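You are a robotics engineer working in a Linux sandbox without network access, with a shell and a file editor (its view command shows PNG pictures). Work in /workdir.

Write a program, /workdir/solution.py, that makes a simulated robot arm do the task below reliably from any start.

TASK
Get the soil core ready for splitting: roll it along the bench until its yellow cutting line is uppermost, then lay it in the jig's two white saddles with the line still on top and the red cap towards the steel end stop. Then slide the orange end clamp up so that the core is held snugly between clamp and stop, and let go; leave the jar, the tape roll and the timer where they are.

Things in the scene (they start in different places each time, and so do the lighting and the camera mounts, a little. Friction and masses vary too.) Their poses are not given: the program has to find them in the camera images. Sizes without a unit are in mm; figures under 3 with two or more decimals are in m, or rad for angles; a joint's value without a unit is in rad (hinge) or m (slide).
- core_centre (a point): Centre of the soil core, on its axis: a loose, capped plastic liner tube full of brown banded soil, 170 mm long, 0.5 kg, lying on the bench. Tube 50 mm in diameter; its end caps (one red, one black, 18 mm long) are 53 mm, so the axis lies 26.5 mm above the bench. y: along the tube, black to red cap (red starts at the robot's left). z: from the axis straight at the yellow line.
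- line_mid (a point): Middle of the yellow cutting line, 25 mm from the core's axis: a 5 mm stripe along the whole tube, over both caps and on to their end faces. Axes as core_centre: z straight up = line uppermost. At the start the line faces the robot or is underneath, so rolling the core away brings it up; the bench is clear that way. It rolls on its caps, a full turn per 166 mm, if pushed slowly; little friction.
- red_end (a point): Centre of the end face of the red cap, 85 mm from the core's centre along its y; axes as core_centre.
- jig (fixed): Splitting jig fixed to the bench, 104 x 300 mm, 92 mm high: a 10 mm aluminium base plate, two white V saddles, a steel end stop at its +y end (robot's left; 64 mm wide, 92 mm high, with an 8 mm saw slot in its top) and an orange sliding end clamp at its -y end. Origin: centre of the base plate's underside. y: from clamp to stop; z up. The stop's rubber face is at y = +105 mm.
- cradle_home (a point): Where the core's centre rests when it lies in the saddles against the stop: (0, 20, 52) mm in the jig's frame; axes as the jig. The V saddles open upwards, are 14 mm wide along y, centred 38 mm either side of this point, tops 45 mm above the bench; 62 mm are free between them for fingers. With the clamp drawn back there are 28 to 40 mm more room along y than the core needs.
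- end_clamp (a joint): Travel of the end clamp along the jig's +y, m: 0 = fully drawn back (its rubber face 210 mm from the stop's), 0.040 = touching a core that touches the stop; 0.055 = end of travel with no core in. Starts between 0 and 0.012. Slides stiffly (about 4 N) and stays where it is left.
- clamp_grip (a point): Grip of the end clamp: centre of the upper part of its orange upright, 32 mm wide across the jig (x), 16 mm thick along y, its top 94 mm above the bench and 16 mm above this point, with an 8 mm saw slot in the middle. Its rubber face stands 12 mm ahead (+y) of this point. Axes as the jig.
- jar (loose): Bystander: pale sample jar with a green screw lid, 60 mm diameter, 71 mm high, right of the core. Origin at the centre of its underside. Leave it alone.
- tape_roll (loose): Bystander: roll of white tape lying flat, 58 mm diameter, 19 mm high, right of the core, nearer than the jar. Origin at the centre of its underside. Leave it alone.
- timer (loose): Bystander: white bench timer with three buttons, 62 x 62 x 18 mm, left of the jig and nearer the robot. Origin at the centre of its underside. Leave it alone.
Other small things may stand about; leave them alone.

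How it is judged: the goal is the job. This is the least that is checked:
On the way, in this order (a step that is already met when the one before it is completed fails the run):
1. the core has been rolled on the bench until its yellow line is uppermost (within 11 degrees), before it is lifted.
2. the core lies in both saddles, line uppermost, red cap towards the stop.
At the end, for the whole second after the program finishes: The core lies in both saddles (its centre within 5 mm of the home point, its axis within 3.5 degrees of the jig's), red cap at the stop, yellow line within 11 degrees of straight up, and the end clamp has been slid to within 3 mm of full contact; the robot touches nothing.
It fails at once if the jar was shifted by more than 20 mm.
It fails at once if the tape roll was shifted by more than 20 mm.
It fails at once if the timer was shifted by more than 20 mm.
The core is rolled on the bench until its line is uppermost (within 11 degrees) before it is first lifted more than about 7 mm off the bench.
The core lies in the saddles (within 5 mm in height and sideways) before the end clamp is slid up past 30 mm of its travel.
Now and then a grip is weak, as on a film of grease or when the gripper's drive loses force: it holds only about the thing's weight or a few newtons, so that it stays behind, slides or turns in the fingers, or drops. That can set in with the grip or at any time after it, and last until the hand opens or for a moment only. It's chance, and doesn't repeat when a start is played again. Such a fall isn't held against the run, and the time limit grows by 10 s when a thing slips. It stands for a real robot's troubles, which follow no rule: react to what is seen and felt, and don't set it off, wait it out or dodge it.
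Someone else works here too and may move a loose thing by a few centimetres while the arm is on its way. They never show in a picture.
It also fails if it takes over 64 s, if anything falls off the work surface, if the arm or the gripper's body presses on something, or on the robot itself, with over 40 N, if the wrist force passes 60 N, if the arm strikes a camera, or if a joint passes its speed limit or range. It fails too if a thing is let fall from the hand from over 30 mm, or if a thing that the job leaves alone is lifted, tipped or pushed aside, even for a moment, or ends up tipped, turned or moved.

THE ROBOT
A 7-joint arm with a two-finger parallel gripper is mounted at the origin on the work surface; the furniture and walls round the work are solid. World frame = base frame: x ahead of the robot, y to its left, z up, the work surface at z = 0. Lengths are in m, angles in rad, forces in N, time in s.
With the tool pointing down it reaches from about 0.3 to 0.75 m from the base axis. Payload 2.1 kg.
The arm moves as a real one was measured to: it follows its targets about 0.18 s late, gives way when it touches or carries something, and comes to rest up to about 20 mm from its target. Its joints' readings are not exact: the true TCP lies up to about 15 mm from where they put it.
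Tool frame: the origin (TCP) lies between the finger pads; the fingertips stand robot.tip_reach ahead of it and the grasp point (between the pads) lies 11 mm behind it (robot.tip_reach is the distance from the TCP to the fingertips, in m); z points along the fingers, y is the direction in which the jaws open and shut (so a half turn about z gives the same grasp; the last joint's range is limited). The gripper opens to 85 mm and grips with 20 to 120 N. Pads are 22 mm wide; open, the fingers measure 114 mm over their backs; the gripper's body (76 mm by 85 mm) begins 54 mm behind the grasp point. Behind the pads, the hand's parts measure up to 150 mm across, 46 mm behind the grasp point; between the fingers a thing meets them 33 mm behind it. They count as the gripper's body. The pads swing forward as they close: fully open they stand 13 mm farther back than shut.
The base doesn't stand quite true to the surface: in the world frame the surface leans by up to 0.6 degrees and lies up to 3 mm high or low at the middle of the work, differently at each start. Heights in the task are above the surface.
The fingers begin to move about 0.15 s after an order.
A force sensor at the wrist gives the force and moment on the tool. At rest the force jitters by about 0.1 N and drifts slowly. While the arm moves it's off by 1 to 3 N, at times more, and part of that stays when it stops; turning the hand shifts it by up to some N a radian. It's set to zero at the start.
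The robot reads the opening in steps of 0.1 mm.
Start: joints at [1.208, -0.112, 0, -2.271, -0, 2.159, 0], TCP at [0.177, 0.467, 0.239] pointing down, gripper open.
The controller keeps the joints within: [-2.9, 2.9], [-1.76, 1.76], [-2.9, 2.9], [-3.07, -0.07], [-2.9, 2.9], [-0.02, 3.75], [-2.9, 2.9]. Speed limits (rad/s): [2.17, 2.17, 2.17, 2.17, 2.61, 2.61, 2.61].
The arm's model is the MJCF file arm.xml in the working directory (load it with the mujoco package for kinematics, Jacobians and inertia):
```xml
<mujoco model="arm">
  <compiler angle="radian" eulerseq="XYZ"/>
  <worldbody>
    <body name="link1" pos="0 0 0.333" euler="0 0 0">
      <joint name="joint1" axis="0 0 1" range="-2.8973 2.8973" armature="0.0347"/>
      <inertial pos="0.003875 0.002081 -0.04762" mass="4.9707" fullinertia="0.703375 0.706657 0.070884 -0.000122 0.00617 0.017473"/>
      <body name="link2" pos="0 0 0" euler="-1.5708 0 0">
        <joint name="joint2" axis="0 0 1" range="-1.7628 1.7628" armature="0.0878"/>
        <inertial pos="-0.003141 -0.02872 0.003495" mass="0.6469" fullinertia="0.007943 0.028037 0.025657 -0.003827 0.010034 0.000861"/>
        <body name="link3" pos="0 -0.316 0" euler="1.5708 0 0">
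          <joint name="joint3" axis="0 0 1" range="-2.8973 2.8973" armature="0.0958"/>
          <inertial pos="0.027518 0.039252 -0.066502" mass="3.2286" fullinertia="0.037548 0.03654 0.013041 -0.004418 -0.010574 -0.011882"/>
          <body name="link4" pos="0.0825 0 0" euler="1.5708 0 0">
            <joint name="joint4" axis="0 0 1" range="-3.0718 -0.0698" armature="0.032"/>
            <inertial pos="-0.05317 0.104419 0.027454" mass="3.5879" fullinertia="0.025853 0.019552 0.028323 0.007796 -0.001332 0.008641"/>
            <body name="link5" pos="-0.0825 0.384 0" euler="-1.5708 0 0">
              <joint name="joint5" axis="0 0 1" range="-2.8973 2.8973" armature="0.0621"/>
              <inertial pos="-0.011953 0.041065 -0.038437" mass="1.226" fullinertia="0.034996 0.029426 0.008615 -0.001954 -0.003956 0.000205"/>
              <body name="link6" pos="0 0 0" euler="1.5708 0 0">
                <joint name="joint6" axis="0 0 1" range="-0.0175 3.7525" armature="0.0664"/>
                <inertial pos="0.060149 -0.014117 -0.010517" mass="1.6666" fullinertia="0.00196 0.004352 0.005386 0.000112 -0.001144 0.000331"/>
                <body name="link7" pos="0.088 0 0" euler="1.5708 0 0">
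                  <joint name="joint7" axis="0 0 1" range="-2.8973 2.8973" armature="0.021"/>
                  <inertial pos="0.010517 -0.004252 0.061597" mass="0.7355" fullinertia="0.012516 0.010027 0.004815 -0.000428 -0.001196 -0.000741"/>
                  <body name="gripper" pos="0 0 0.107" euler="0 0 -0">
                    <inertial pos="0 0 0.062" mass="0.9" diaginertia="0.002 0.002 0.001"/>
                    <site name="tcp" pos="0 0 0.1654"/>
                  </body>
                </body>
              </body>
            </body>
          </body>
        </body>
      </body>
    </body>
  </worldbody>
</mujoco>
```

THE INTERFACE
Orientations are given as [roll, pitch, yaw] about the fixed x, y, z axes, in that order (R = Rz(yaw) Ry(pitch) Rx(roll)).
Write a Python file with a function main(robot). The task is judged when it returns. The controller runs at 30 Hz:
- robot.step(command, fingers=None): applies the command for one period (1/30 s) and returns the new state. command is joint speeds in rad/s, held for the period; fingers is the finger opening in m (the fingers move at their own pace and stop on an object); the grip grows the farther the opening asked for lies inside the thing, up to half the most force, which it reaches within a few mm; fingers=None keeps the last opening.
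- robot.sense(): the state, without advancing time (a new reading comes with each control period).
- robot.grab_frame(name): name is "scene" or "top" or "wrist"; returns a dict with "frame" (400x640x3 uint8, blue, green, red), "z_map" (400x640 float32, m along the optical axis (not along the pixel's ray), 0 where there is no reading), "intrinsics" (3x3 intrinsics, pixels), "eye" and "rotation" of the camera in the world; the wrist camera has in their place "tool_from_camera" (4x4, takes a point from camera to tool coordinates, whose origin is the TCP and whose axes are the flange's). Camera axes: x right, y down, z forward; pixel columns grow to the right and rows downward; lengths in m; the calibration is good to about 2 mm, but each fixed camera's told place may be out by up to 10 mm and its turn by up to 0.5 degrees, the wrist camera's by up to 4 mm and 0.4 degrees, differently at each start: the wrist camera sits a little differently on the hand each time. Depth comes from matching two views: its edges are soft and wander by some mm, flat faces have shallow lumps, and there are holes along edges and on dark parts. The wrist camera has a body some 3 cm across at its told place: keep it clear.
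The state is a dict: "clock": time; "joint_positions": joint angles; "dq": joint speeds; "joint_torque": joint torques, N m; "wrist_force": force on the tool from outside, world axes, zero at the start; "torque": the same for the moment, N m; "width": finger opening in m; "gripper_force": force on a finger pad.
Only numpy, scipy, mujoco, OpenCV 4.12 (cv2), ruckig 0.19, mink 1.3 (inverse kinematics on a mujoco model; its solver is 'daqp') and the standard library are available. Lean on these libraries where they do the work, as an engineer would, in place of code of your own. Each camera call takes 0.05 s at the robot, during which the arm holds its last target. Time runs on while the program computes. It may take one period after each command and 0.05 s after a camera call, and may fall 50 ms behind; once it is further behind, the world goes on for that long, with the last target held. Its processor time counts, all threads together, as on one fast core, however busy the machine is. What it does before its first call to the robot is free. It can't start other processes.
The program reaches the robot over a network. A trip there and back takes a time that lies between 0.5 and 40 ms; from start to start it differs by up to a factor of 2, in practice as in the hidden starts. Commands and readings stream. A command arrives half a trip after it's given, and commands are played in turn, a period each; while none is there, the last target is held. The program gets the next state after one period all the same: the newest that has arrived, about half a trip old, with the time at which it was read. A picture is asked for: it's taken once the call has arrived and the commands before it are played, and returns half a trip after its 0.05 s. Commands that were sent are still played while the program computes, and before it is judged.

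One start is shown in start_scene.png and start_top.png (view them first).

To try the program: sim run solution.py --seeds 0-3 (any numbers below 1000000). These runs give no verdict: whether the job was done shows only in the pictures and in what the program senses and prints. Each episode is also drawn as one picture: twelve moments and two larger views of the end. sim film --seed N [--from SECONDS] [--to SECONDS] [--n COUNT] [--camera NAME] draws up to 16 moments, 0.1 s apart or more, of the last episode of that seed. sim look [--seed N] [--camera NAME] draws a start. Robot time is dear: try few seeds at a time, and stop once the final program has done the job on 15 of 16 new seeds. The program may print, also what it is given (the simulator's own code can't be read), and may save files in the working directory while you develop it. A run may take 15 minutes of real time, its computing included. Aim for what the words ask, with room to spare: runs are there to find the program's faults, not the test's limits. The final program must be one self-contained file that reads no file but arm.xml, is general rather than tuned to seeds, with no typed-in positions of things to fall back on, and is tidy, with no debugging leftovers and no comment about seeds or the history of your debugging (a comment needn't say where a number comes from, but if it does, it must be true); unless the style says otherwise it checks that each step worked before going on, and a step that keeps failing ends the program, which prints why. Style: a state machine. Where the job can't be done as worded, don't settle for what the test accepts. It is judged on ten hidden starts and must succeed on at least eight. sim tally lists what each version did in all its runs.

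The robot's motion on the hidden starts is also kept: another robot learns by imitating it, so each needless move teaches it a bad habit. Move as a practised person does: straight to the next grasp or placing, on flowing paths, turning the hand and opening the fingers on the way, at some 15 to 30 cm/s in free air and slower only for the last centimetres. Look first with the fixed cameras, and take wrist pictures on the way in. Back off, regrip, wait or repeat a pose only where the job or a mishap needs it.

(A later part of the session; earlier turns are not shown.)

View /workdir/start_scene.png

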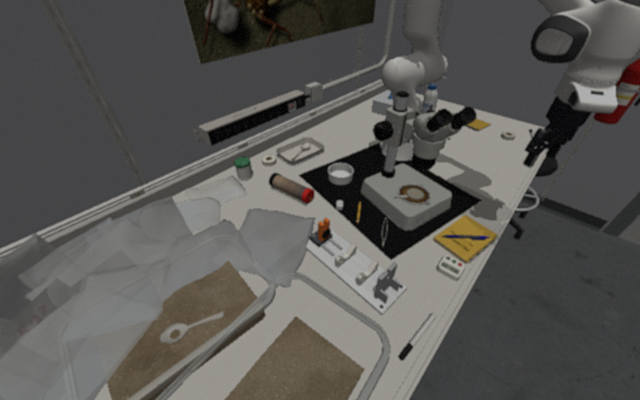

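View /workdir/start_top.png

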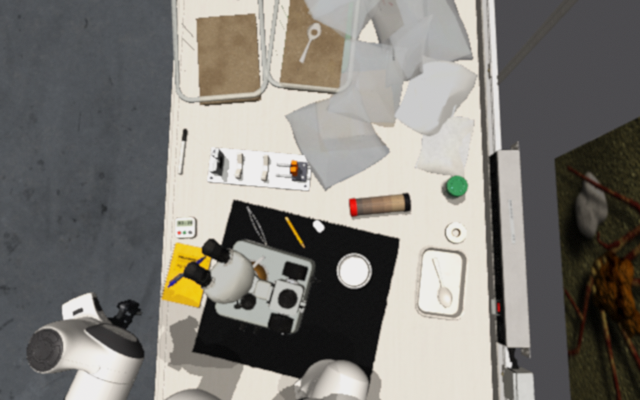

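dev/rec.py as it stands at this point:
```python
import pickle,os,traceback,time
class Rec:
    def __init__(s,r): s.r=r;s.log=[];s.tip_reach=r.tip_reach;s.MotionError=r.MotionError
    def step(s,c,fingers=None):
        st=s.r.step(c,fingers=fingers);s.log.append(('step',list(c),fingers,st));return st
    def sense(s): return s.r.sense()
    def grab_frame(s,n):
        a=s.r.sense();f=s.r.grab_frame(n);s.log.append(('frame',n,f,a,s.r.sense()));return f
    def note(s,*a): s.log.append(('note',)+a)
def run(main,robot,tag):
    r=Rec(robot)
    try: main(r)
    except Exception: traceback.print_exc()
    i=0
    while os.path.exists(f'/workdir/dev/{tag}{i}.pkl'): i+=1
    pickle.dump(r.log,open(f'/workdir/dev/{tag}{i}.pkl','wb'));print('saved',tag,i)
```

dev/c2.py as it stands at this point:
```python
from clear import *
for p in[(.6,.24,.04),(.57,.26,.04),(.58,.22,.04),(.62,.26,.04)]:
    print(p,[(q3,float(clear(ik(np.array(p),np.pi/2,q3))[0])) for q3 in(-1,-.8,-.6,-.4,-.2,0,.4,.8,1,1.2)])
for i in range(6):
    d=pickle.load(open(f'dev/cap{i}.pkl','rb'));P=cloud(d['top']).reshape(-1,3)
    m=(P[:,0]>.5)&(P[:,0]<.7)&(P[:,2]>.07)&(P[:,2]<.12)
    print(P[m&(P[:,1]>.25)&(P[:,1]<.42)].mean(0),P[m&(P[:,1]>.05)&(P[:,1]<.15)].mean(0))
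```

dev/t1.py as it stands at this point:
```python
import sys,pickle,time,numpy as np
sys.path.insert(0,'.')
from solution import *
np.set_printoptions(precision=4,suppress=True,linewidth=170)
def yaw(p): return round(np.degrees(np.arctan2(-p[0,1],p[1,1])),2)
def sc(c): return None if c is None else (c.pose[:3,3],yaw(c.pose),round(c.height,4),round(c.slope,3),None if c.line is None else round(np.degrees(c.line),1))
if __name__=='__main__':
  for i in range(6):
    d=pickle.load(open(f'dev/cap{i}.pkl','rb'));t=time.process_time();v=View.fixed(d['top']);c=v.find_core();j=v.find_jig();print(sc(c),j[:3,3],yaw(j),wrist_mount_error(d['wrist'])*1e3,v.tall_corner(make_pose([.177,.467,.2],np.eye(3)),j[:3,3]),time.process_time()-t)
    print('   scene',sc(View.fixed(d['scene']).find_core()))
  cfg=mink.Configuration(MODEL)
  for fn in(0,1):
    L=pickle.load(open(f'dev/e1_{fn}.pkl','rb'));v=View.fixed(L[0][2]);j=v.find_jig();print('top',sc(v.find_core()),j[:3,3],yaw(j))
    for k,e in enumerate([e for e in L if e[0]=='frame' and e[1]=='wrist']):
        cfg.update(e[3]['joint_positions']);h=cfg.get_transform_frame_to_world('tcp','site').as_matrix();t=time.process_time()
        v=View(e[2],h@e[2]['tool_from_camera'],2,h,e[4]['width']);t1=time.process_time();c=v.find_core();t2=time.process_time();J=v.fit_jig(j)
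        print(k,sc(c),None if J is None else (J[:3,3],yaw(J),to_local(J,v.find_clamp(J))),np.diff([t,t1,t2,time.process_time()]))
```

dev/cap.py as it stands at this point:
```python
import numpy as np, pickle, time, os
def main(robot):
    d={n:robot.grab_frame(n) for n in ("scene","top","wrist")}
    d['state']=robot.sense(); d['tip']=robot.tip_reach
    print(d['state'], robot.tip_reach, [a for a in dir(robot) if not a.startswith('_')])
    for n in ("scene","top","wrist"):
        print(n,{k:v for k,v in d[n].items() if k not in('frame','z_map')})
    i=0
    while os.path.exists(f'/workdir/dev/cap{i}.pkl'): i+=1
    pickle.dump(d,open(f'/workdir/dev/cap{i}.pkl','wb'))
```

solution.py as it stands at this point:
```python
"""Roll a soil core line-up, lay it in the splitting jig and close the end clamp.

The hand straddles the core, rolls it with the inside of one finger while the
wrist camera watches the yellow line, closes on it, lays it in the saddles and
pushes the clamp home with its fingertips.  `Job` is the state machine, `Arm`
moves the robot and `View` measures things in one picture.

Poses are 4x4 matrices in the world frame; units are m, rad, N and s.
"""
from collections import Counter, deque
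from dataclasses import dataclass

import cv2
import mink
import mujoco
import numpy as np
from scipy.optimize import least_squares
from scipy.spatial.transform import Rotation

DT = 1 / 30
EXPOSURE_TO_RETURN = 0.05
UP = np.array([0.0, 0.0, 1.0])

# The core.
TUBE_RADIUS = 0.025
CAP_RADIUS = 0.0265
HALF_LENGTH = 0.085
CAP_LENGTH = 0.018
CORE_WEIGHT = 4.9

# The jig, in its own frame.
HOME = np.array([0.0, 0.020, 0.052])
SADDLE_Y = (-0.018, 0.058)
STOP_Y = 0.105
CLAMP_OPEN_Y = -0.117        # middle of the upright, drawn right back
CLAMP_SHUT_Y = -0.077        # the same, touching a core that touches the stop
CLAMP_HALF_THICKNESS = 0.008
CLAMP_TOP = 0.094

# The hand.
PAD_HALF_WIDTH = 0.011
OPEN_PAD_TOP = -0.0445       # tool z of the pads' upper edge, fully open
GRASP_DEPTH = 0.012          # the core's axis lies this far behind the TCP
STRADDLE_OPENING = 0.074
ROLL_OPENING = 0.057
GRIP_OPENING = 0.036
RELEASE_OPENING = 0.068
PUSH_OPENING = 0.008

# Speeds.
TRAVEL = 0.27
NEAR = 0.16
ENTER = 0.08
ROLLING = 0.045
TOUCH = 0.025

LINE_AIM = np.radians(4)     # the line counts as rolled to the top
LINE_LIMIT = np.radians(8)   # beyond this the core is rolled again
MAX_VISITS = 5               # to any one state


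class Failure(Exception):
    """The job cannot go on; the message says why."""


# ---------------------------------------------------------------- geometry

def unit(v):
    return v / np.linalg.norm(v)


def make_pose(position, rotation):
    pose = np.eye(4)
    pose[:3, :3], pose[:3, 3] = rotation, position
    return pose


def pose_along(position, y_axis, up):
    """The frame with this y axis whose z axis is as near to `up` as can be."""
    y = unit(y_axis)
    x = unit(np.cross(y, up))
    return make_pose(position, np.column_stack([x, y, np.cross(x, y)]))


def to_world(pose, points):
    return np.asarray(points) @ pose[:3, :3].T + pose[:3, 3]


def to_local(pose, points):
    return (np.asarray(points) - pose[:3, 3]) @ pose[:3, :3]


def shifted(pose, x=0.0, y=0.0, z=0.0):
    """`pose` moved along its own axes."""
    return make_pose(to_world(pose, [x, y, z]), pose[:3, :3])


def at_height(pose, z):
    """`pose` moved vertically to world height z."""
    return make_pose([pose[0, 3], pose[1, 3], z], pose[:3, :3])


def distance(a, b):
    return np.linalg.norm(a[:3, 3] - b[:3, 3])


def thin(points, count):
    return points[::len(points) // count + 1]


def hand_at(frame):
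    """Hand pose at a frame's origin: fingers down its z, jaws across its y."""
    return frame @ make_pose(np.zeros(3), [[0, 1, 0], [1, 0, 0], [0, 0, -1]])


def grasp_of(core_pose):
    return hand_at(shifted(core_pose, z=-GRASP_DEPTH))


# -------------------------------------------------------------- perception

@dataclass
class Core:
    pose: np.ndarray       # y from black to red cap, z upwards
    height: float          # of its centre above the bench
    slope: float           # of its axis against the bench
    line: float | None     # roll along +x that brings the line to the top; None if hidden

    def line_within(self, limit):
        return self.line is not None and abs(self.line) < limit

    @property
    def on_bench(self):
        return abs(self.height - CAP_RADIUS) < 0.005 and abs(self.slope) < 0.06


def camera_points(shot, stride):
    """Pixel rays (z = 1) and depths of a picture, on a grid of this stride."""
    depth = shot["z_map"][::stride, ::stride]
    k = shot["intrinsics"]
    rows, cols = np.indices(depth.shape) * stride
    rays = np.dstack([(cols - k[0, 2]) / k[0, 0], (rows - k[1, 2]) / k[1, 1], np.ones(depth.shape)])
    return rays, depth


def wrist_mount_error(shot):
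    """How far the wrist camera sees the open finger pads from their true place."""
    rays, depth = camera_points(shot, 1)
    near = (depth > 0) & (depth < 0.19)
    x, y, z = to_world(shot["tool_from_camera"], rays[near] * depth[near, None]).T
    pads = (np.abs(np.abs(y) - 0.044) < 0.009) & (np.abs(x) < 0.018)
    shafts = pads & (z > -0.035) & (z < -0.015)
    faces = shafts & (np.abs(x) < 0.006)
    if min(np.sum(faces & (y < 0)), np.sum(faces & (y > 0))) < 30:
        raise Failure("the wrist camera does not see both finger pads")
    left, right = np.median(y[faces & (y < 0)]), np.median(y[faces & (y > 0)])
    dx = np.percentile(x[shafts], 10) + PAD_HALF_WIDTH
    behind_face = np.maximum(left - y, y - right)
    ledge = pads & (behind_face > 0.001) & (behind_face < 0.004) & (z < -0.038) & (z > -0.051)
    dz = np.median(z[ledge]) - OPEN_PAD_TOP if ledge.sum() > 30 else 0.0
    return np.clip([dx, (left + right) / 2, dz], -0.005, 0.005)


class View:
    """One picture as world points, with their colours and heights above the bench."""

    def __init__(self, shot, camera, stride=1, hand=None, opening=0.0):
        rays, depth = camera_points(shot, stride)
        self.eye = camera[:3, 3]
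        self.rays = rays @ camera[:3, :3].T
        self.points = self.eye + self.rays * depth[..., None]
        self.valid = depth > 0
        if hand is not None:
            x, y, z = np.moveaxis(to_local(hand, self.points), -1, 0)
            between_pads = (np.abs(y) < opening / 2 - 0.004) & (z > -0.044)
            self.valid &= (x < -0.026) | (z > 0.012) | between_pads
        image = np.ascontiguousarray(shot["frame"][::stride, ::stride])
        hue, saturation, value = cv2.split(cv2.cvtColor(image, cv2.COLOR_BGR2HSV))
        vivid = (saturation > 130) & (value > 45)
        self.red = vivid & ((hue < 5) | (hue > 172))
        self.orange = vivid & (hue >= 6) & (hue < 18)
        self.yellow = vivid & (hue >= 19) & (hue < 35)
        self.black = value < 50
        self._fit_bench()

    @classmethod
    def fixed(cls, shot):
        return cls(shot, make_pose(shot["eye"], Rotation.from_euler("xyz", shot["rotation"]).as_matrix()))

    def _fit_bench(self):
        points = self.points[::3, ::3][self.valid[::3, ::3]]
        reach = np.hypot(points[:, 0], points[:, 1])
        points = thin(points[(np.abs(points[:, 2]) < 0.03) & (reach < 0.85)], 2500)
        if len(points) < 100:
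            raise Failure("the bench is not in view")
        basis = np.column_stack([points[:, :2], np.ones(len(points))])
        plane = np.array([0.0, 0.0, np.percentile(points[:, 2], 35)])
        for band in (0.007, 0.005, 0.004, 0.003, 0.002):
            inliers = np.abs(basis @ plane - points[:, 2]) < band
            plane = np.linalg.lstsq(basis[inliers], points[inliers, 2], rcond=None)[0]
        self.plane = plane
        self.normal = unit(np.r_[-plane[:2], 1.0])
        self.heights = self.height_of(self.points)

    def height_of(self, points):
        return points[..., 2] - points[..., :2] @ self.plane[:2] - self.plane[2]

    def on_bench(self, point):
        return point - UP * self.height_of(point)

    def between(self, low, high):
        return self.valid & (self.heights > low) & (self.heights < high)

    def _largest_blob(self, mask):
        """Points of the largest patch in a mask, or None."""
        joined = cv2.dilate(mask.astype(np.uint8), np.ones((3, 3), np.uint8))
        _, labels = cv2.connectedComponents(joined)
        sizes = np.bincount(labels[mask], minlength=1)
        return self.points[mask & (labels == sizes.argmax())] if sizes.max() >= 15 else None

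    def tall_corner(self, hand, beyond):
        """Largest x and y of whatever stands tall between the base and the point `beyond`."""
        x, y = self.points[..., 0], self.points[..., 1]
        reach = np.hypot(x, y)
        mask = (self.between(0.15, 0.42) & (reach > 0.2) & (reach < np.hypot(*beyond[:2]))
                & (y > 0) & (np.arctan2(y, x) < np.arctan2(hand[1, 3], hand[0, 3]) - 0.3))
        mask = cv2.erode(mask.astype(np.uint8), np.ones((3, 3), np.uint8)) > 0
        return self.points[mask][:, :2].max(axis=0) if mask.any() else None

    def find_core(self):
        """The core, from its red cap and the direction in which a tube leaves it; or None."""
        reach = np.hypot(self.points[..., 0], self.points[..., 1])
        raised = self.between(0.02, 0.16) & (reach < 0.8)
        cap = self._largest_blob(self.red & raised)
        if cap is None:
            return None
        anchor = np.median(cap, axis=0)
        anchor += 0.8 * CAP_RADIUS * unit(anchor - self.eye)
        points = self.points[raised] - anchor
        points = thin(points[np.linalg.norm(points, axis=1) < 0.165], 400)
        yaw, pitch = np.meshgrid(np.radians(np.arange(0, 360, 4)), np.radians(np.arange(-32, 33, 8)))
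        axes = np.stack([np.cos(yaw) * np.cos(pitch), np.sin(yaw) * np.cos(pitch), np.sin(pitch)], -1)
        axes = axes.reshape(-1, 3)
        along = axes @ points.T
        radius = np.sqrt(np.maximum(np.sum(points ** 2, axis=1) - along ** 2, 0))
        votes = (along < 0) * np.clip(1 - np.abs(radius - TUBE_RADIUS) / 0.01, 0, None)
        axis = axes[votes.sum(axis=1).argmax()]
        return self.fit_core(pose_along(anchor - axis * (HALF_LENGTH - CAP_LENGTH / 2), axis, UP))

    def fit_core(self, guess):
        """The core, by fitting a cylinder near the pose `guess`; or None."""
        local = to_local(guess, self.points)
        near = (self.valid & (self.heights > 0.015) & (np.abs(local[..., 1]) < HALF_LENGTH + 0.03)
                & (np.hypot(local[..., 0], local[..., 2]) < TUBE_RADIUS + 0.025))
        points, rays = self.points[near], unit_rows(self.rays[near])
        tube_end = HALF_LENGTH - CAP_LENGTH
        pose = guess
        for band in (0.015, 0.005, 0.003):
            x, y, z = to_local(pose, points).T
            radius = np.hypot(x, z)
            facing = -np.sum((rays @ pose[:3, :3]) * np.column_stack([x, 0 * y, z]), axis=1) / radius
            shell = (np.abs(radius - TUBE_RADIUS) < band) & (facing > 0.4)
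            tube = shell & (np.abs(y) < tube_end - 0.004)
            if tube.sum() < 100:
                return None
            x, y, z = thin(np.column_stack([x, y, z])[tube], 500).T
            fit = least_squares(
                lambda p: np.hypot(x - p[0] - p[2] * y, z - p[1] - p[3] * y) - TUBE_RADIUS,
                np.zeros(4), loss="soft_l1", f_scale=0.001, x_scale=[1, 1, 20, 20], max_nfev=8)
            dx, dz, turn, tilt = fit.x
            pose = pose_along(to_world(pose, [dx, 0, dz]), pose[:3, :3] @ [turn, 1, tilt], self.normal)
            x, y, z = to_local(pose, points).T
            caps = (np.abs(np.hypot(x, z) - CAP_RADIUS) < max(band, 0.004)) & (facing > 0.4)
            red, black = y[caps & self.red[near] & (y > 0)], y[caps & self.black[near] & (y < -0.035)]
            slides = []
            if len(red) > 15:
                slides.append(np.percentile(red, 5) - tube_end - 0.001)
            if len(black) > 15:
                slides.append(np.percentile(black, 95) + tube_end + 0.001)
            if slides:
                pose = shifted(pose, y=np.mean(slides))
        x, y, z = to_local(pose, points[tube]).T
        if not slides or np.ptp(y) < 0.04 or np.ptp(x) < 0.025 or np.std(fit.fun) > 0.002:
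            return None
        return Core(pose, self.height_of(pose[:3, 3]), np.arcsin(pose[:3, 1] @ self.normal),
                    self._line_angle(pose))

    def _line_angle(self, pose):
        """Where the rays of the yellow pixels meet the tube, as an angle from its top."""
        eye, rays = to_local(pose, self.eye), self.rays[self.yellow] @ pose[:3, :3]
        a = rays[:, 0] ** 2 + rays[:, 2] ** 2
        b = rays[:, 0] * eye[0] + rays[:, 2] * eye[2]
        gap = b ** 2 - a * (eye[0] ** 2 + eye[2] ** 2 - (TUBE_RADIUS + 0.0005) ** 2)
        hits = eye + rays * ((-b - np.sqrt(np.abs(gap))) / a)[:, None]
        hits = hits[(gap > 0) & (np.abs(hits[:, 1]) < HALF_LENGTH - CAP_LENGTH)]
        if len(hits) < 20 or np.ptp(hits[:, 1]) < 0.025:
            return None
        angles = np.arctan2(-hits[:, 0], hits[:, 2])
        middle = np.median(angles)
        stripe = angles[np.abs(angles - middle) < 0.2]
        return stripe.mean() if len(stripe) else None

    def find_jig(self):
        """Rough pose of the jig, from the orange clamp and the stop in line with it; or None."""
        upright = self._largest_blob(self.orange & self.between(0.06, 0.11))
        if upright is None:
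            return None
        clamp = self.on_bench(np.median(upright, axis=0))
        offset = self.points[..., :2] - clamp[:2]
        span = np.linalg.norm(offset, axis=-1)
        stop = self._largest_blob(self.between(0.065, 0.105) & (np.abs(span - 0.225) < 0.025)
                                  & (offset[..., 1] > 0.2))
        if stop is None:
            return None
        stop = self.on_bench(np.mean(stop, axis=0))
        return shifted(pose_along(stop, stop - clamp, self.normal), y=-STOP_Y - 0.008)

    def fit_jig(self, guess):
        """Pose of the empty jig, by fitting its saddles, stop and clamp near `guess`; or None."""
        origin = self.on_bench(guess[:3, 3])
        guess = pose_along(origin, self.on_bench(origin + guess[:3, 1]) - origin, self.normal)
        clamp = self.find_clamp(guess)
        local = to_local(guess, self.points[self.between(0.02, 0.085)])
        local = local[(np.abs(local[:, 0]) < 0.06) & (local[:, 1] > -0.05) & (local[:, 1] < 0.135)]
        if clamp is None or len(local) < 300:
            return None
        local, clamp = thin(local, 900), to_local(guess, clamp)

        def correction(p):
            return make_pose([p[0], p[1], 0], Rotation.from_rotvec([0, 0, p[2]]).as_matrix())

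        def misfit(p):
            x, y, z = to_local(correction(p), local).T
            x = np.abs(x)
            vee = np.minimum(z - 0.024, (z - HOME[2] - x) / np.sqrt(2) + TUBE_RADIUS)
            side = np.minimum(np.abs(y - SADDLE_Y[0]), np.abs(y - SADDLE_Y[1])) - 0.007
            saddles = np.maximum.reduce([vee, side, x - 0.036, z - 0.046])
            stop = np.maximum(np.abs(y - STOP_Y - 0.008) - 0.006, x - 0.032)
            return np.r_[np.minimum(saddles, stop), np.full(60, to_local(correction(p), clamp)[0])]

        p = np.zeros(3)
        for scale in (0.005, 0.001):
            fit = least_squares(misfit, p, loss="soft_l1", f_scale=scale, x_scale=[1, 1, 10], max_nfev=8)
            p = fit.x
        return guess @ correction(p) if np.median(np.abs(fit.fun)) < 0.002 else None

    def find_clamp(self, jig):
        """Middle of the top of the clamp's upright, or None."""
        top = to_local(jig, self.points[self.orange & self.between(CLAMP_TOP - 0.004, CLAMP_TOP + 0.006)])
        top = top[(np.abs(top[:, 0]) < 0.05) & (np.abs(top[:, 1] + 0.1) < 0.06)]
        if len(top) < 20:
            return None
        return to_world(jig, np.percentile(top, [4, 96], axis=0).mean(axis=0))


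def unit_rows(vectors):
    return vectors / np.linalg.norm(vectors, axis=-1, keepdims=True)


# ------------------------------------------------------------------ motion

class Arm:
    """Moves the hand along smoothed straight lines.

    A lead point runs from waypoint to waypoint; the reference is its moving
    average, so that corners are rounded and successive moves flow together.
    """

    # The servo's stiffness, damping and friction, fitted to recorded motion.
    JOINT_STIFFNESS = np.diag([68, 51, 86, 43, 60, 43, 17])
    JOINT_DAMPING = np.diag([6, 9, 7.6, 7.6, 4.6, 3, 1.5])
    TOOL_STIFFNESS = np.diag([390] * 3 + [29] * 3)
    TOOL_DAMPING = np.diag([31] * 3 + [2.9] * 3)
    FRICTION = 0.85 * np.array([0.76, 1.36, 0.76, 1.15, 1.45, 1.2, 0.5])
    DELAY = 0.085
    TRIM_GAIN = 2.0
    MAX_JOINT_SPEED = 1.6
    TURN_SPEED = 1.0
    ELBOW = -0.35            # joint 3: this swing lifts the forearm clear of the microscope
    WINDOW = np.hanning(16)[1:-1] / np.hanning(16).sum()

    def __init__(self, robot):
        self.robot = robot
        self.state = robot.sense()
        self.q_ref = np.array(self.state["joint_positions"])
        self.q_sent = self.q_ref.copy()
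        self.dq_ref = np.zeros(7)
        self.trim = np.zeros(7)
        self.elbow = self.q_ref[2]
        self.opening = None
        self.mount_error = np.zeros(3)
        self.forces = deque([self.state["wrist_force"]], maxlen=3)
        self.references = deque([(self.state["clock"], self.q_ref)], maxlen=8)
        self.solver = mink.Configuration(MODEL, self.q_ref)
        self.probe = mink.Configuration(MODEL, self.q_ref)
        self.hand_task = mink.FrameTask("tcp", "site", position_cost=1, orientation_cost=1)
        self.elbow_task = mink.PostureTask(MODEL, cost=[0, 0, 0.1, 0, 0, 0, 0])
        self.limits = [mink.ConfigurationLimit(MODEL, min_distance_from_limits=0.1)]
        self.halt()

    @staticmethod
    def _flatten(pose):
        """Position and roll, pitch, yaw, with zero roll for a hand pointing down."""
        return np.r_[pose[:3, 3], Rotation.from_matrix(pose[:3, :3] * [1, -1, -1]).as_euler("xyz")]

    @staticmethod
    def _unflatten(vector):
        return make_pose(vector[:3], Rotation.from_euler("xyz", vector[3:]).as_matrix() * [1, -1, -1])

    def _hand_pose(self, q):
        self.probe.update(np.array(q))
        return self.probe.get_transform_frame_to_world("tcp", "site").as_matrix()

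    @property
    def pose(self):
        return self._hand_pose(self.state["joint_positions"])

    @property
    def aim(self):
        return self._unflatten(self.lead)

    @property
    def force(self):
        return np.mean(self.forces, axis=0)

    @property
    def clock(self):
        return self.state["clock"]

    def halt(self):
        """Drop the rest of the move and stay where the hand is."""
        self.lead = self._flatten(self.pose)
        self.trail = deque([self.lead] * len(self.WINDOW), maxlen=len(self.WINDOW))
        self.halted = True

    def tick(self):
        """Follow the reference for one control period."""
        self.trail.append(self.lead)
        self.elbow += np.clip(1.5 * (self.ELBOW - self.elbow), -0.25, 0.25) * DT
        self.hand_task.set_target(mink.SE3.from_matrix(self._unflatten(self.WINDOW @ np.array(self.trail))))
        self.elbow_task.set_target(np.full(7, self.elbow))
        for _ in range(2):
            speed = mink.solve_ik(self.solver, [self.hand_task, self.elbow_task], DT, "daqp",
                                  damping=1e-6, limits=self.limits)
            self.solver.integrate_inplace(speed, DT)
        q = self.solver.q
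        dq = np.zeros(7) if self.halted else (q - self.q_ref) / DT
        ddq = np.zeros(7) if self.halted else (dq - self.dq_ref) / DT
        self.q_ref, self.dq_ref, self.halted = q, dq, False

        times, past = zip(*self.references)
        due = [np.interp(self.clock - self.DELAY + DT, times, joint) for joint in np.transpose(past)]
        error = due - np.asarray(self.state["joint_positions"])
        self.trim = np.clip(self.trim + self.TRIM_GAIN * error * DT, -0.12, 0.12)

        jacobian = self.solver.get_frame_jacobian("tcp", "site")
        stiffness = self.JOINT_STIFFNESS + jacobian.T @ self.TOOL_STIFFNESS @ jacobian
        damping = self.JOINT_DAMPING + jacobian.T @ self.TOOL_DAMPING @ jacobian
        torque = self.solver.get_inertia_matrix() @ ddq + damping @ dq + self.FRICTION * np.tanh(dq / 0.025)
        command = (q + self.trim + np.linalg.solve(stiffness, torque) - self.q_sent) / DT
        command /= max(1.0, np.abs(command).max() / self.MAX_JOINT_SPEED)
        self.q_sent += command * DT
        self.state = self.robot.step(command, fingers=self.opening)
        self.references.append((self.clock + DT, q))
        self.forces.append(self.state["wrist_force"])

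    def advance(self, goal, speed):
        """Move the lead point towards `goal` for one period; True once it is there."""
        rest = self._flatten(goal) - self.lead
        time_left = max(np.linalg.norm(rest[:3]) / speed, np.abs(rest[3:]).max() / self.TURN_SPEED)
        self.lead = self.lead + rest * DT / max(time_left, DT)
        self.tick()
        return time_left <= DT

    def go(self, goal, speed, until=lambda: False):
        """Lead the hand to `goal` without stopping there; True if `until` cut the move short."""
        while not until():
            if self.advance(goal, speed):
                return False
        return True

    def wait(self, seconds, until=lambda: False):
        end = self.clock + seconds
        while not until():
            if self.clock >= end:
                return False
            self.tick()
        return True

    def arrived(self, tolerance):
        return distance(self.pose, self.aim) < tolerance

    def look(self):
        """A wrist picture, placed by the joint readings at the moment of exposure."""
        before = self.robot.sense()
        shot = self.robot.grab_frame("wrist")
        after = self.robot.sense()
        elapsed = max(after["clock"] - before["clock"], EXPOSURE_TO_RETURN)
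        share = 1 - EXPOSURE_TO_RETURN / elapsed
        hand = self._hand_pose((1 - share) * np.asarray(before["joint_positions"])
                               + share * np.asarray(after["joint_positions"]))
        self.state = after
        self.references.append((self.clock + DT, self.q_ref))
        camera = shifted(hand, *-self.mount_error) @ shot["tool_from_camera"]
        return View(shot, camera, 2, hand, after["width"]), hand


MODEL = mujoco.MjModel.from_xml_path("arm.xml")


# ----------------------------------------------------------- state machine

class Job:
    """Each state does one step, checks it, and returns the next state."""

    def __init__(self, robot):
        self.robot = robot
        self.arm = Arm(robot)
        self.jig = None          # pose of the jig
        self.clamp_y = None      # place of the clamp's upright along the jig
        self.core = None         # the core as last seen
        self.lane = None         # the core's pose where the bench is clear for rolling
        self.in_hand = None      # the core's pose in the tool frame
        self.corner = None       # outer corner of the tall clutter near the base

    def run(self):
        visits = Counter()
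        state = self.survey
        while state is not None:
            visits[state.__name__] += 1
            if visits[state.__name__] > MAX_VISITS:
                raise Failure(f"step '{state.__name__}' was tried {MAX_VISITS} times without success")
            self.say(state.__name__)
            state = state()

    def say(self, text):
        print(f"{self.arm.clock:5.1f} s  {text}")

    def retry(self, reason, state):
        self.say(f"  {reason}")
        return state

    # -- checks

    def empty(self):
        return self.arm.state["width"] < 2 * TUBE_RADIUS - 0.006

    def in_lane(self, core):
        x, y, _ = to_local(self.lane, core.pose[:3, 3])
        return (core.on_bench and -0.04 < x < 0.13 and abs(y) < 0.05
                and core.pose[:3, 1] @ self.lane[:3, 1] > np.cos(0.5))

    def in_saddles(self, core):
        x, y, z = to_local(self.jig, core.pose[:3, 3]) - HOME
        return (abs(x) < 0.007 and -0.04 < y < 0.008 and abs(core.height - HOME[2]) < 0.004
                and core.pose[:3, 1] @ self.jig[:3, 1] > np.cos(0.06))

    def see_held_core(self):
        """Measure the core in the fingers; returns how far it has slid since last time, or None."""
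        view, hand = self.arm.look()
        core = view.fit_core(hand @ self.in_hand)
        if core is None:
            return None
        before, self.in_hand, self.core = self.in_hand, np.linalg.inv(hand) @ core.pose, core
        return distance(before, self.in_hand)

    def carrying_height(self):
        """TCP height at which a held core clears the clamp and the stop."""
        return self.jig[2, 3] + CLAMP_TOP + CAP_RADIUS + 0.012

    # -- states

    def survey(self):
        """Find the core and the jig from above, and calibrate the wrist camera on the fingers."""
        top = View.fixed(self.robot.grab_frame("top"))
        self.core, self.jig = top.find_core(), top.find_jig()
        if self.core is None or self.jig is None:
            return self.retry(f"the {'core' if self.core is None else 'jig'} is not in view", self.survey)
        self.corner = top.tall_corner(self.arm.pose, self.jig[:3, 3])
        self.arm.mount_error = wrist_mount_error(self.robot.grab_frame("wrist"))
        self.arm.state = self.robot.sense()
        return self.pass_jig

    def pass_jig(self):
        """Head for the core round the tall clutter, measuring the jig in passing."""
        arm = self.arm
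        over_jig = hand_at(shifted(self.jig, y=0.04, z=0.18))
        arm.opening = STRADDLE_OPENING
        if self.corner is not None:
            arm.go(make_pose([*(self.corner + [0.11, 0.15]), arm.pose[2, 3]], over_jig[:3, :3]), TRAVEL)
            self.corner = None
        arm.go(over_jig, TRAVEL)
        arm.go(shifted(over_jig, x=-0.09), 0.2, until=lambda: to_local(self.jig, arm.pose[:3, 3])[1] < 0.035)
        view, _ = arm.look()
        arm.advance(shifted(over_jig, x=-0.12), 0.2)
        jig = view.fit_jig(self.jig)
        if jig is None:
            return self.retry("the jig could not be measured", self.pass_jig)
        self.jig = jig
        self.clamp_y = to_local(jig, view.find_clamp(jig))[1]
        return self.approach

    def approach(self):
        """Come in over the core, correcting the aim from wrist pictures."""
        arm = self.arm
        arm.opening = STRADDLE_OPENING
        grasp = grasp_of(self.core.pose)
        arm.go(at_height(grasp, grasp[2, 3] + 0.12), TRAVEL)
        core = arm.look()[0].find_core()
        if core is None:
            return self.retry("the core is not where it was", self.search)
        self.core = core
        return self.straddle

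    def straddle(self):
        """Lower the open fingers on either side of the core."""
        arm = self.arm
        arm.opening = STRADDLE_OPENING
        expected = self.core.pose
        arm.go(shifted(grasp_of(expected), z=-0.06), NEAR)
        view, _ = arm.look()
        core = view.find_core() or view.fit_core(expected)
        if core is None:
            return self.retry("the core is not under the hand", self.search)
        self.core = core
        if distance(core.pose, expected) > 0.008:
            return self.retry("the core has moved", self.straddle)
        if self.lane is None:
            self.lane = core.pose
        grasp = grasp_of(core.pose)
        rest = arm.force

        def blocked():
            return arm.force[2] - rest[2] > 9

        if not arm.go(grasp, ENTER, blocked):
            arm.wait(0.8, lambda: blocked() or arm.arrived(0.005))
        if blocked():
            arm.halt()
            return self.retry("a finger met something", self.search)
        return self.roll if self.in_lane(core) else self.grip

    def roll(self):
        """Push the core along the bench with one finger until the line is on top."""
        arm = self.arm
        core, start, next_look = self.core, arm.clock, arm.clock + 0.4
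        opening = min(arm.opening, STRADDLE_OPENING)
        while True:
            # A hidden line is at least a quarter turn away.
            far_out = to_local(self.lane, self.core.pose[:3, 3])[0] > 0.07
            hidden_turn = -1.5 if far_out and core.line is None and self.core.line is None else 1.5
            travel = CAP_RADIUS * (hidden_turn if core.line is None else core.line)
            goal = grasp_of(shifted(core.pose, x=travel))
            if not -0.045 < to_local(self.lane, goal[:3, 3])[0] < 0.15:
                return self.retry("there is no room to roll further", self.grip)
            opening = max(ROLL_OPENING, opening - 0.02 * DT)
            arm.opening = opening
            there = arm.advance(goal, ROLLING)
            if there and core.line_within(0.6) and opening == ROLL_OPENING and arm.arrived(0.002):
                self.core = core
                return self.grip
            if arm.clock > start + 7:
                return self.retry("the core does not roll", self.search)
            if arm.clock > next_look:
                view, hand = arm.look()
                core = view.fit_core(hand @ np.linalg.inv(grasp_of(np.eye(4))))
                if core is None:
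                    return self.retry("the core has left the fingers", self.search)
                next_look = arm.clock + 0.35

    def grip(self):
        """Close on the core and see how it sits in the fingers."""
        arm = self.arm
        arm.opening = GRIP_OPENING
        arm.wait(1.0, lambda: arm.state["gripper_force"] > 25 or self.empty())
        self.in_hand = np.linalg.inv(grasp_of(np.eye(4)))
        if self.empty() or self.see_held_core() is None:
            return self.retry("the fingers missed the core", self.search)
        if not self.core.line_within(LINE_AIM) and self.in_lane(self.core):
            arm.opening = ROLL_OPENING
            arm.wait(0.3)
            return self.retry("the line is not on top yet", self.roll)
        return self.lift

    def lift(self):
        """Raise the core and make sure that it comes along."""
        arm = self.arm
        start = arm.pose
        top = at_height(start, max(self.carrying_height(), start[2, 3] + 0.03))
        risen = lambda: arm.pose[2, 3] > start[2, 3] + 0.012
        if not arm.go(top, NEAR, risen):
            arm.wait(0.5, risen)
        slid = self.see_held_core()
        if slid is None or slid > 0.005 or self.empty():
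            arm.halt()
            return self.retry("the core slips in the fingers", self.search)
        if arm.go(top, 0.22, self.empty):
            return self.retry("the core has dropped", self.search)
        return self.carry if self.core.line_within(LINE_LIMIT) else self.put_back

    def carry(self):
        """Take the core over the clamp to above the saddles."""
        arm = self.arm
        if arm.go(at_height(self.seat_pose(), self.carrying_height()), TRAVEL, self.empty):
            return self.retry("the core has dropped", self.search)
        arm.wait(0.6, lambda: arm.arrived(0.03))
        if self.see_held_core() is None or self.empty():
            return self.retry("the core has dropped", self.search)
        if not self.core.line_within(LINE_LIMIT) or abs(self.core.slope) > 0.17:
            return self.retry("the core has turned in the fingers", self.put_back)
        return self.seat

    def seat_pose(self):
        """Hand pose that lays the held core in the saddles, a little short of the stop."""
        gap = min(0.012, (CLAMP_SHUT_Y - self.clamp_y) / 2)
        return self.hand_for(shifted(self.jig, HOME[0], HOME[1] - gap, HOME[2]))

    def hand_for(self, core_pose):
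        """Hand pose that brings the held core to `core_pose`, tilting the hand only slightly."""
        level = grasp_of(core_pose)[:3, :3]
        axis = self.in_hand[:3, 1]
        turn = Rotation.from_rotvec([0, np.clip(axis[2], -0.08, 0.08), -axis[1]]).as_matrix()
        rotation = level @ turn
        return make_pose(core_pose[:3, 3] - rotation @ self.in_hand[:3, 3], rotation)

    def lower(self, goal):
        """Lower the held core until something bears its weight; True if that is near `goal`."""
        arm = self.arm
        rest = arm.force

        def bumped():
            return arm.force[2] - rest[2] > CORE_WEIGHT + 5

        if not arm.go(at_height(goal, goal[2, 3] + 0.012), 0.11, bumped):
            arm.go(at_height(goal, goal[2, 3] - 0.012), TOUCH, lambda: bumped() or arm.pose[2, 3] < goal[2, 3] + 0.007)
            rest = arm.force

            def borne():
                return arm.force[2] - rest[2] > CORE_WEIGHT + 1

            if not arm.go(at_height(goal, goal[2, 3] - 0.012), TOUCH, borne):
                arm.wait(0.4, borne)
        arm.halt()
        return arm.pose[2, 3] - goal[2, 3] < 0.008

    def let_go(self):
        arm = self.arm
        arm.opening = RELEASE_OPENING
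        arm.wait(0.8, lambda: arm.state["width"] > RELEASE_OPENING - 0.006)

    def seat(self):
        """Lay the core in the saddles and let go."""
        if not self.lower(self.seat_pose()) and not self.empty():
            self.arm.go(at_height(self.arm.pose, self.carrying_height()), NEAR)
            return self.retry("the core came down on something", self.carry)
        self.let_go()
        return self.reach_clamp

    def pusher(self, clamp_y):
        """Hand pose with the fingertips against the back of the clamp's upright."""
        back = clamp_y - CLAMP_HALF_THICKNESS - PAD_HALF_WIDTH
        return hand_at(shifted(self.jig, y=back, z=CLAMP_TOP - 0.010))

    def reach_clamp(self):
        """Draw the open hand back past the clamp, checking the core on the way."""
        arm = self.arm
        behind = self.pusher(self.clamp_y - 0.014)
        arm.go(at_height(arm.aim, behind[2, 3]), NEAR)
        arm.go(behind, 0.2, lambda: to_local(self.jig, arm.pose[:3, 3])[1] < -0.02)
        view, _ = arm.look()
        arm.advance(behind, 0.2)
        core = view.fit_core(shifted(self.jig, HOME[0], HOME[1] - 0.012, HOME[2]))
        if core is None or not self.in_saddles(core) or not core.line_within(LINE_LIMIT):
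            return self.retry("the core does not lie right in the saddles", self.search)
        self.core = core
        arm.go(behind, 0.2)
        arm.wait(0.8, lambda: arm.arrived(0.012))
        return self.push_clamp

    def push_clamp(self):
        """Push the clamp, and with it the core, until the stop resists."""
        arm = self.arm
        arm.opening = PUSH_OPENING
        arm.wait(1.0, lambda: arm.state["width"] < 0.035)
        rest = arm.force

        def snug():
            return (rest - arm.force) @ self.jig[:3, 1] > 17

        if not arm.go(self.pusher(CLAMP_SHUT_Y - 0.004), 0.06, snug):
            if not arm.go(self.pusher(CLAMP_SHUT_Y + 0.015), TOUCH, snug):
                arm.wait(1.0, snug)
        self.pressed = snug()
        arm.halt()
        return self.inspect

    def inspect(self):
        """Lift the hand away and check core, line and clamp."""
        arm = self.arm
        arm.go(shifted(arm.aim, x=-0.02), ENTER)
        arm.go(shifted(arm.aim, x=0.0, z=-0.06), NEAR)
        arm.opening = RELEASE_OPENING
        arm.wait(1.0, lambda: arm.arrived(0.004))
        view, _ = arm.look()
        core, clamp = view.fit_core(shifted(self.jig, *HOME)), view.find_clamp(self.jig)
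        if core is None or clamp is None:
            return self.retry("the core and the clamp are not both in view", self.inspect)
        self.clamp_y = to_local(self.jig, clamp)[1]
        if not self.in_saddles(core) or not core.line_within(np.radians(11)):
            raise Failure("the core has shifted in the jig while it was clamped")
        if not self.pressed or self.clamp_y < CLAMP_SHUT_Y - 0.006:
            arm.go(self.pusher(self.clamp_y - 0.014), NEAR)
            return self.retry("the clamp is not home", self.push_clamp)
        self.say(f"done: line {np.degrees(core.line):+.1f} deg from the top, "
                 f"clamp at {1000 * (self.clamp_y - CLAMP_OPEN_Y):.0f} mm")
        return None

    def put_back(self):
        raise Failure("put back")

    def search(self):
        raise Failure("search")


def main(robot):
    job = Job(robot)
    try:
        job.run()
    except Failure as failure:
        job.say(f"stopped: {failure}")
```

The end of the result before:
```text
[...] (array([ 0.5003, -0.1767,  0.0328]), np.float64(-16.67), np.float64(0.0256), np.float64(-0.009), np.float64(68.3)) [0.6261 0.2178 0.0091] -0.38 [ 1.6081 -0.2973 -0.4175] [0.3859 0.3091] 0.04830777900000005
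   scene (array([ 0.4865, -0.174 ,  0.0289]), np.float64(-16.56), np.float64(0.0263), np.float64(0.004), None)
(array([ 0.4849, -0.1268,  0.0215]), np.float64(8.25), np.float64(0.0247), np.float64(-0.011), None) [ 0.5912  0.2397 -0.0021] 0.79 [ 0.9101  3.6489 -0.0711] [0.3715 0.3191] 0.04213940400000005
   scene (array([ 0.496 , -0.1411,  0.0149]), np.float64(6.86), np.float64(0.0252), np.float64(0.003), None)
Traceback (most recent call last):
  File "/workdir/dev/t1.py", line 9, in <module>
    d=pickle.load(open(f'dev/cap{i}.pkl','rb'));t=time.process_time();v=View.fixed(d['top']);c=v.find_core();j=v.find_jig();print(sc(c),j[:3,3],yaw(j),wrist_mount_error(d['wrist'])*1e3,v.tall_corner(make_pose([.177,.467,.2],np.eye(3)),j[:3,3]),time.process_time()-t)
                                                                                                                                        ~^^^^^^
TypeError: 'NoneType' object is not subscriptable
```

```bash
cd /workdir; cat > dev/t2.py <<'E'
from t1 import *
for i in range(6):
    d=pickle.load(open(f'dev/cap{i}.pkl','rb'));v=View.fixed(d['top']);print(v.plane)
    m=v.between(.06,.11)&(abs(v.points[...,0]-.6)<.06)&(abs(v.points[...,1]-.11)<.04);h=cv2.cvtColor(d['top']['frame'],cv2.COLOR_BGR2HSV)[m];print(m.sum(),(m&v.orange).sum(),np.percentile(h,[10,50,90],axis=0).T.tolist())
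    u=v._largest_blob(v.orange&v.between(.06,.11));print(len(u),u.mean(0))
E
python dev/t2.py
```

```text
[0.004  0.0097 0.0045]
73 62 [[9.0, 12.0, 16.0], [87.60000000000001, 251.0, 255.0], [88.8, 207.0, 248.8]]
62 [0.6075 0.0931 0.0914]
[ 0.0063 -0.003  -0.0012]
84 80 [[9.0, 12.0, 15.0], [162.70000000000002, 233.5, 250.0], [118.3, 222.5, 253.0]]
80 [0.6051 0.0925 0.082 ]
[-0.0034  0.006   0.0099]
83 75 [[11.0, 12.0, 16.0], [154.0, 244.0, 254.0], [125.4, 230.0, 250.8]]
75 [0.626  0.114  0.0879]
[-0.0095  0.0058  0.0021]
84 81 [[10.0, 12.0, 15.0], [176.9, 253.0, 255.0], [112.2, 201.0, 246.0]]
81 [0.5919 0.1278 0.0762]
[-0.0101 -0.      0.002 ]
76 51 [[11.0, 15.0, 18.0], [99.5, 235.5, 251.5], [101.5, 191.5, 235.5]]
72 [0.3046 0.1888 0.071 ]
[-0.0012  0.0084 -0.0034]
79 61 [[10.0, 15.0, 18.0], [155.20000000000002, 234.0, 246.0], [100.4, 182.0, 234.2]]
61 [0.5744 0.1062 0.0732]
```

```bash
cd /workdir; python - <<'E'
s=open('solution.py').read()
s=s.replace("upright = self._largest_blob(self.orange & self.between(0.06, 0.11))","upright = self._largest_blob(self.orange & self.between(CLAMP_TOP - 0.015, CLAMP_TOP + 0.015))")
s=s.replace("(hue >= 6) & (hue < 18)","(hue >= 6) & (hue < 21)").replace("if sizes.max() >= 15 else","if sizes.max() >= 10 else")
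open('solution.py','w').write(s)
E
cat >> dev/t2.py <<'E'
    m=v.orange&v.between(.079,.109);n,l=cv2.connectedComponents(cv2.dilate(m.astype('u1'),np.ones((3,3),'u1')));print('blobs',[(int((m&(l==k)).sum()),v.points[m&(l==k)].mean(0)) for k in range(1,n)])
E
python dev/t2.py | grep blobs;OMP_NUM_THREADS=1 OPENBLAS_NUM_THREADS=1 python dev/t1.py | sed 's/np.float64//g;s/array//g'
```

```text
blobs [(42, array([0.6081, 0.0927, 0.0963])), (2, array([0.3286, 0.1947, 0.0887])), (6, array([0.3088, 0.1822, 0.0973]))]
blobs [(42, array([0.6054, 0.0918, 0.0891])), (9, array([0.3042, 0.1786, 0.0892]))]
blobs [(40, array([0.6262, 0.1136, 0.0945])), (5, array([0.3212, 0.1892, 0.0962])), (1, array([0.3032, 0.174 , 0.0939]))]
blobs [(43, array([0.5907, 0.1281, 0.0835])), (2, array([0.3136, 0.2048, 0.0943])), (7, array([0.29  , 0.1919, 0.0907]))]
blobs [(39, array([0.6019, 0.1247, 0.0826])), (16, array([0.2983, 0.1879, 0.0905]))]
blobs [(38, array([0.5746, 0.1057, 0.0835])), (1, array([0.3092, 0.1872, 0.082 ])), (1, array([0.2983, 0.1735, 0.0855]))]
(([ 0.4866, -0.1736,  0.0305]), (-16.32), (0.0257), (-0.01), None) [0.6171 0.2012 0.0089] -5.47 [2.3528 0.5818 1.153 ] [0.3844 0.3088] 0.052120991000000005
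   scene (([ 0.4735, -0.1692,  0.011 ]), (-15.06), (0.0257), (0.0), None)
(([ 0.4685, -0.1876,  0.028 ]), (0.25), (0.0256), (-0.034), None) [0.5961 0.2061 0.0019] 5.8 [-1.0745  0.9194 -1.0156] [0.3745 0.3001] 0.04408135499999999
   scene (([ 0.4731, -0.175 ,  0.0208]), (-3.52), (0.0261), (-0.01), None)
(([ 0.5003, -0.1767,  0.0328]), (-16.67), (0.0256), (-0.009), (68.3)) [0.6253 0.2179 0.0091] -0.81 [ 1.6081 -0.2973 -0.4175] [0.3859 0.3091] 0.04321373100000003
   scene (([ 0.4865, -0.174 ,  0.0289]), (-16.56), (0.0263), (0.004), None)
(([ 0.4849, -0.1268,  0.0215]), (8.25), (0.0247), (-0.011), None) [ 0.589   0.2397 -0.0021] -0.33 [ 0.9101  3.6489 -0.0711] [0.3715 0.3191] 0.040293161999999993
   scene (([ 0.496 , -0.1411,  0.0149]), (6.86), (0.0252), (0.003), None)
(([ 0.5026, -0.1616,  0.0219]), (-15.84), (0.0249), (-0.016), None) [ 0.5859  0.2273 -0.0039] 7.79 [-1.2933  0.9603  3.028 ] [0.3787 0.3102] 0.043620011999999986
   scene (([ 0.5088, -0.1645,  0.0369]), (-15.78), (0.0266), (0.002), None)
(([ 0.5034, -0.1475,  0.0201]), (-8.65), (0.0254), (0.004), None) [ 0.5931  0.2079 -0.0024] -11.61 [-3.25    0.1299  2.4046] [0.379  0.3032] 0.040877527999999996
   scene (([ 0.5121, -0.1512,  0.027 ]), (-9.11), (0.0249), (0.011), None)
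top (([ 0.4849, -0.1269,  0.0208]), (8.11), (0.0243), (-0.018), None) [ 0.5882  0.2397 -0.0021] 0.23
0 None None [0.0039 0.0011 0.0004]
1 None None [0.0034 0.001  0.0004]
2 None (([0.6086, 0.215 , 0.0067]), (2.02), ([-0.    , -0.1047,  0.0927])) [0.0034 0.0012 0.0085]
3 None (([0.6073, 0.2267, 0.0056]), (1.38), ([-0.0001, -0.118 ,  0.0928])) [0.0033 0.001  0.0081]
4 None (([0.6075, 0.2266, 0.0056]), (1.3), ([-0.    , -0.1181,  0.0925])) [0.0034 0.0011 0.009 ]
5 None (([0.6061, 0.2269, 0.005 ]), (1.15), ([-0.0002, -0.1184,  0.0924])) [0.0039 0.0135 0.0078]
6 (([ 0.5024, -0.1439,  0.0333]), (7.73), (0.0256), (-0.003), None) None [0.0036 0.0124 0.0009]
7 (([ 0.5   , -0.1442,  0.0327]), (7.89), (0.0258), (-0.006), None) None [0.0034 0.0116 0.0005]
8 (([ 0.4995, -0.1421,  0.0327]), (7.98), (0.0258), (-0.006), None) None [0.0034 0.0123 0.0005]
9 (([ 0.4996, -0.1422,  0.0327]), (8.12), (0.0258), (-0.004), None) None [0.0034 0.0119 0.0005]
10 (([ 0.4995, -0.1421,  0.0326]), (7.98), (0.0257), (-0.005), None) None [0.0035 0.0128 0.0006]
11 (([ 0.4996, -0.1422,  0.0327]), (7.89), (0.0258), (-0.006), None) None [0.0034 0.0123 0.0005]
12 None None [0.0037 0.0012 0.001 ]
top (([ 0.5016, -0.1772,  0.0322]), (-16.91), (0.0247), (-0.016), (73.3)) [0.6239 0.2168 0.0097] -0.02
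0 None None [0.0033 0.0011 0.0006]
1 None None [0.0036 0.0012 0.0007]
2 None (([0.6306, 0.2178, 0.0119]), (1.16), ([-0.0002, -0.1057,  0.0927])) [0.0037 0.001  0.0082]
3 None (([0.6288, 0.2179, 0.0107]), (1.02), ([-0.0003, -0.1074,  0.0928])) [0.0034 0.001  0.0069]
4 None (([0.6286, 0.2177, 0.0107]), (1.13), ([-0.0004, -0.1073,  0.0927])) [0.0033 0.0008 0.0075]
5 None (([0.6278, 0.218 , 0.01  ]), (0.77), ([-0.0002, -0.1078,  0.0927])) [0.0034 0.0066 0.0068]
6 (([ 0.5055, -0.1813,  0.0353]), (-16.31), (0.0256), (0.007), (69.5)) None [0.0034 0.0119 0.0009]
7 (([ 0.502 , -0.1826,  0.0342]), (-16.17), (0.0262), (-0.001), (68.9)) None [0.0035 0.013  0.0006]
8 (([ 0.5015, -0.1805,  0.0344]), (-16.1), (0.026), (-0.002), (70.1)) None [0.0035 0.012  0.0005]
9 (([ 0.5016, -0.1806,  0.0344]), (-16.04), (0.026), (-0.004), (70.5)) None [0.0035 0.0128 0.0006]
10 (([ 0.5015, -0.1805,  0.0344]), (-16.01), (0.0259), (-0.003), (69.9)) None [0.0045 0.0142 0.0006]
11 (([ 0.5014, -0.1806,  0.0343]), (-16.01), (0.0259), (-0.006), (70.1)) None [0.0036 0.0123 0.0005]
12 (([ 0.5014, -0.1805,  0.0343]), (-15.98), (0.0258), (-0.007), (70.1)) None [0.0035 0.0124 0.0005]
```

```bash
cd /workdir; python - <<'E'
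s=open('solution.py').read()
s=s.replace("""        upright = self._largest_blob(self.orange & self.between(CLAMP_TOP - 0.015, CLAMP_TOP + 0.015))
""","""        # Soft depth edges round tall things pass through every height.
        beside_tall = cv2.dilate(self.between(0.15, 1.0).astype(np.uint8), np.ones((11, 11), np.uint8)) > 0
        upright = self._largest_blob(self.orange & self.between(CLAMP_TOP - 0.015, CLAMP_TOP + 0.015)
                                     & ~beside_tall)
""")
s=s.replace("""        p = np.zeros(3)
        for scale""","""        past_saddle = local[:, 1] - np.where(local[:, 1] < HOME[1], *SADDLE_Y)
        crests = (local[:, 2] > 0.035) & (local[:, 2] < 0.05) & (np.abs(past_saddle) < 0.032)
        if crests.sum() < 20:
            return None
        p = np.array([np.percentile(local[crests, 0], [5, 95]).mean(), np.median(past_saddle[crests]), 0])
        for scale""").replace("for scale in (0.005, 0.001)","for scale in (0.003, 0.001)")
s=s.replace("(local[:, 1] > -0.05) & (local[:, 1] < 0.135)]","(local[:, 1] > -0.05) & (local[:, 1] < 0.14)]")
open('solution.py','w').write(s)
E
cat > dev/t3.py <<'E'
from t1 import *
cfg=mink.Configuration(MODEL);rng=np.random.default_rng(0)
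for fn in(0,1):
    L=pickle.load(open(f'dev/e1_{fn}.pkl','rb'));v=View.fixed(L[0][2]);j=v.find_jig()
    for e in [e for e in L if e[0]=='frame' and e[1]=='wrist'][2:4]:
        cfg.update(e[3]['joint_positions']);h=cfg.get_transform_frame_to_world('tcp','site').as_matrix()
        v=View(e[2],h@e[2]['tool_from_camera'],2,h,e[4]['width']);J0=v.fit_jig(j);o=[]
        for _ in range(60):
            g=J0@make_pose([*rng.uniform(-.025,.025,2),0],Rotation.from_rotvec([0,0,rng.uniform(-.06,.06)]).as_matrix());J=v.fit_jig(g)
            o.append([np.nan]*3 if J is None else [*J[:2,3]*1e3,yaw(J)])
        o=np.array(o);print(J0[:3,3],np.isnan(o[:,0]).sum(),np.nanmin(o,0),np.nanmax(o,0))
E
python dev/t3.py
cat > dev/run.py <<'E'
import sys;sys.path.insert(0,'/workdir/dev');sys.path.insert(0,'/workdir')
import rec,solution,numpy as np
np.set_printoptions(precision=1,suppress=True,linewidth=170)
def wrap():
    f=solution.View.fit_core
    def g(s,guess):
        c=f(s,guess)
        print('        core',None if c is None else f"{c.pose[:3,3]*1e3} yaw {np.degrees(np.arctan2(-c.pose[0,1],c.pose[1,1])):.1f} h {c.height*1e3:.1f} sl {np.degrees(c.slope):.1f} line {np.nan if c.line is None else np.degrees(c.line):.1f}", 'tcp',JOB.arm.pose[:3,3]*1e3,'t',round(JOB.arm.clock,2),'w',round(JOB.arm.state['width']*1e3,1),'F',JOB.arm.force, 'g',round(JOB.arm.state['gripper_force']))
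        return c
    solution.View.fit_core=g
    i=solution.Job.__init__
    def init(s,r):
        global JOB;JOB=s;i(s,r)
    solution.Job.__init__=init
    say=solution.Job.say
    def say2(s,t):
        s.robot.note(s.arm.clock,t);say(s,t)
        if t=='approach':print('        jig',s.jig[:3,3]*1e3,np.degrees(np.arctan2(-s.jig[0,1],s.jig[1,1])).round(1),round(s.clamp_y*1e3,1),s.arm.mount_error*1e3)
    solution.Job.say=say2
def main(robot): wrap();rec.run(solution.main,robot,'r')
E
sim run dev/run.py --seeds 0
```

```text
[0.6094 0.2266 0.0066] 0 [609.3313 226.4956   1.34  ] [609.6245 226.6125   1.51  ]
[0.6073 0.2267 0.0056] 0 [607.2573 226.6744   1.25  ] [607.5566 226.8104   1.44  ]
[0.6307 0.2178 0.0119] 0 [630.6193 217.7496   1.08  ] [630.7972 217.8412   1.2   ]
[0.6288 0.2179 0.0107] 0 [628.6166 217.8956   0.95  ] [628.8673 217.9581   1.11  ]
seed 0: ran (13.7 s, 0.07 s of it while the program computed)
  peaks (forces smoothed over 0.04 s; joint_speed as a share of its limit): {'wrist_N': 6.78, 'joint_speed': 0.37}
  printed:
      0.0 s  survey
            core [ 501.6 -177.2   32.2] yaw -16.9 h 24.7 sl -0.9 line 73.3 tcp [177.2 466.9 236.8] t 0.0 w 85.4 F [0. 0. 0.] g 0
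      0.2 s  pass_jig
      2.7 s  approach
            jig [632.3 215.6  12. ] 1.3 -103.8 [ 1.6 -0.3 -0.3]
            core [ 503.9 -183.1   34.6] yaw -16.2 h 25.9 sl -0.1 line 70.1 tcp [ 521.  -117.7  146.8] t 4.17 w 74.0 F [-0.4 -0.8  0.5] g 0
      4.2 s  straddle
            core [ 501.9 -183.2   33.9] yaw -16.0 h 26.0 sl -0.2 line 71.7 tcp [ 502.1 -173.3  122.5] t 4.59 w 74.0 F [-0.4 -0.1  0.4] g 0
      5.7 s  roll
            core [ 500.4 -181.4   34. ] yaw -15.8 h 25.7 sl -0.5 line 68.5 tcp [ 509.1 -186.9   25.1] t 6.14 w 67.5 F [-0.6  0.7  0.3] g 0
            core [ 518.5 -186.7   34.3] yaw -15.7 h 25.9 sl -0.4 line 30.5 tcp [ 525.7 -190.1   23. ] t 6.56 w 60.0 F [-2.   0.2  0.2] g 0
      6.7 s  grip
            core [ 531.9 -190.8   34.6] yaw -16.1 h 26.1 sl -0.3 line 2.1 tcp [ 532.2 -190.4   22.9] t 7.01 w 48.4 F [-0.9  0.4 -0.2] g 63
      7.0 s  lift
            core [ 532.3 -188.2   49.8] yaw -15.5 h 41.1 sl -0.2 line 1.7 tcp [ 533.  -187.6   45.9] t 7.53 w 48.4 F [-1.4  1.3 -6.6] g 63
      7.8 s  carry
            core [625.4 201.  156.2] yaw 0.4 h 144.7 sl 0.0 line 1.8 tcp [628.3 211.2 144.8] t 9.61 w 48.4 F [-2.9  1.3 -5.1] g 63
      9.6 s  seat
     11.6 s  reach_clamp
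            core [627.9 222.8  62.8] yaw 1.5 h 51.6 sl 0.1 line 14.7 tcp [633.5 174.1  98.2] t 12.4 w 68.0 F [-3.3  1.1 -0.2] g 0
     12.4 s    the core does not lie right in the saddles
     12.4 s  search
     12.4 s  stopped: search
    saved r 0
seed 0 drawn, picture: /workdir/pics/film_9_0.png
1 run
```

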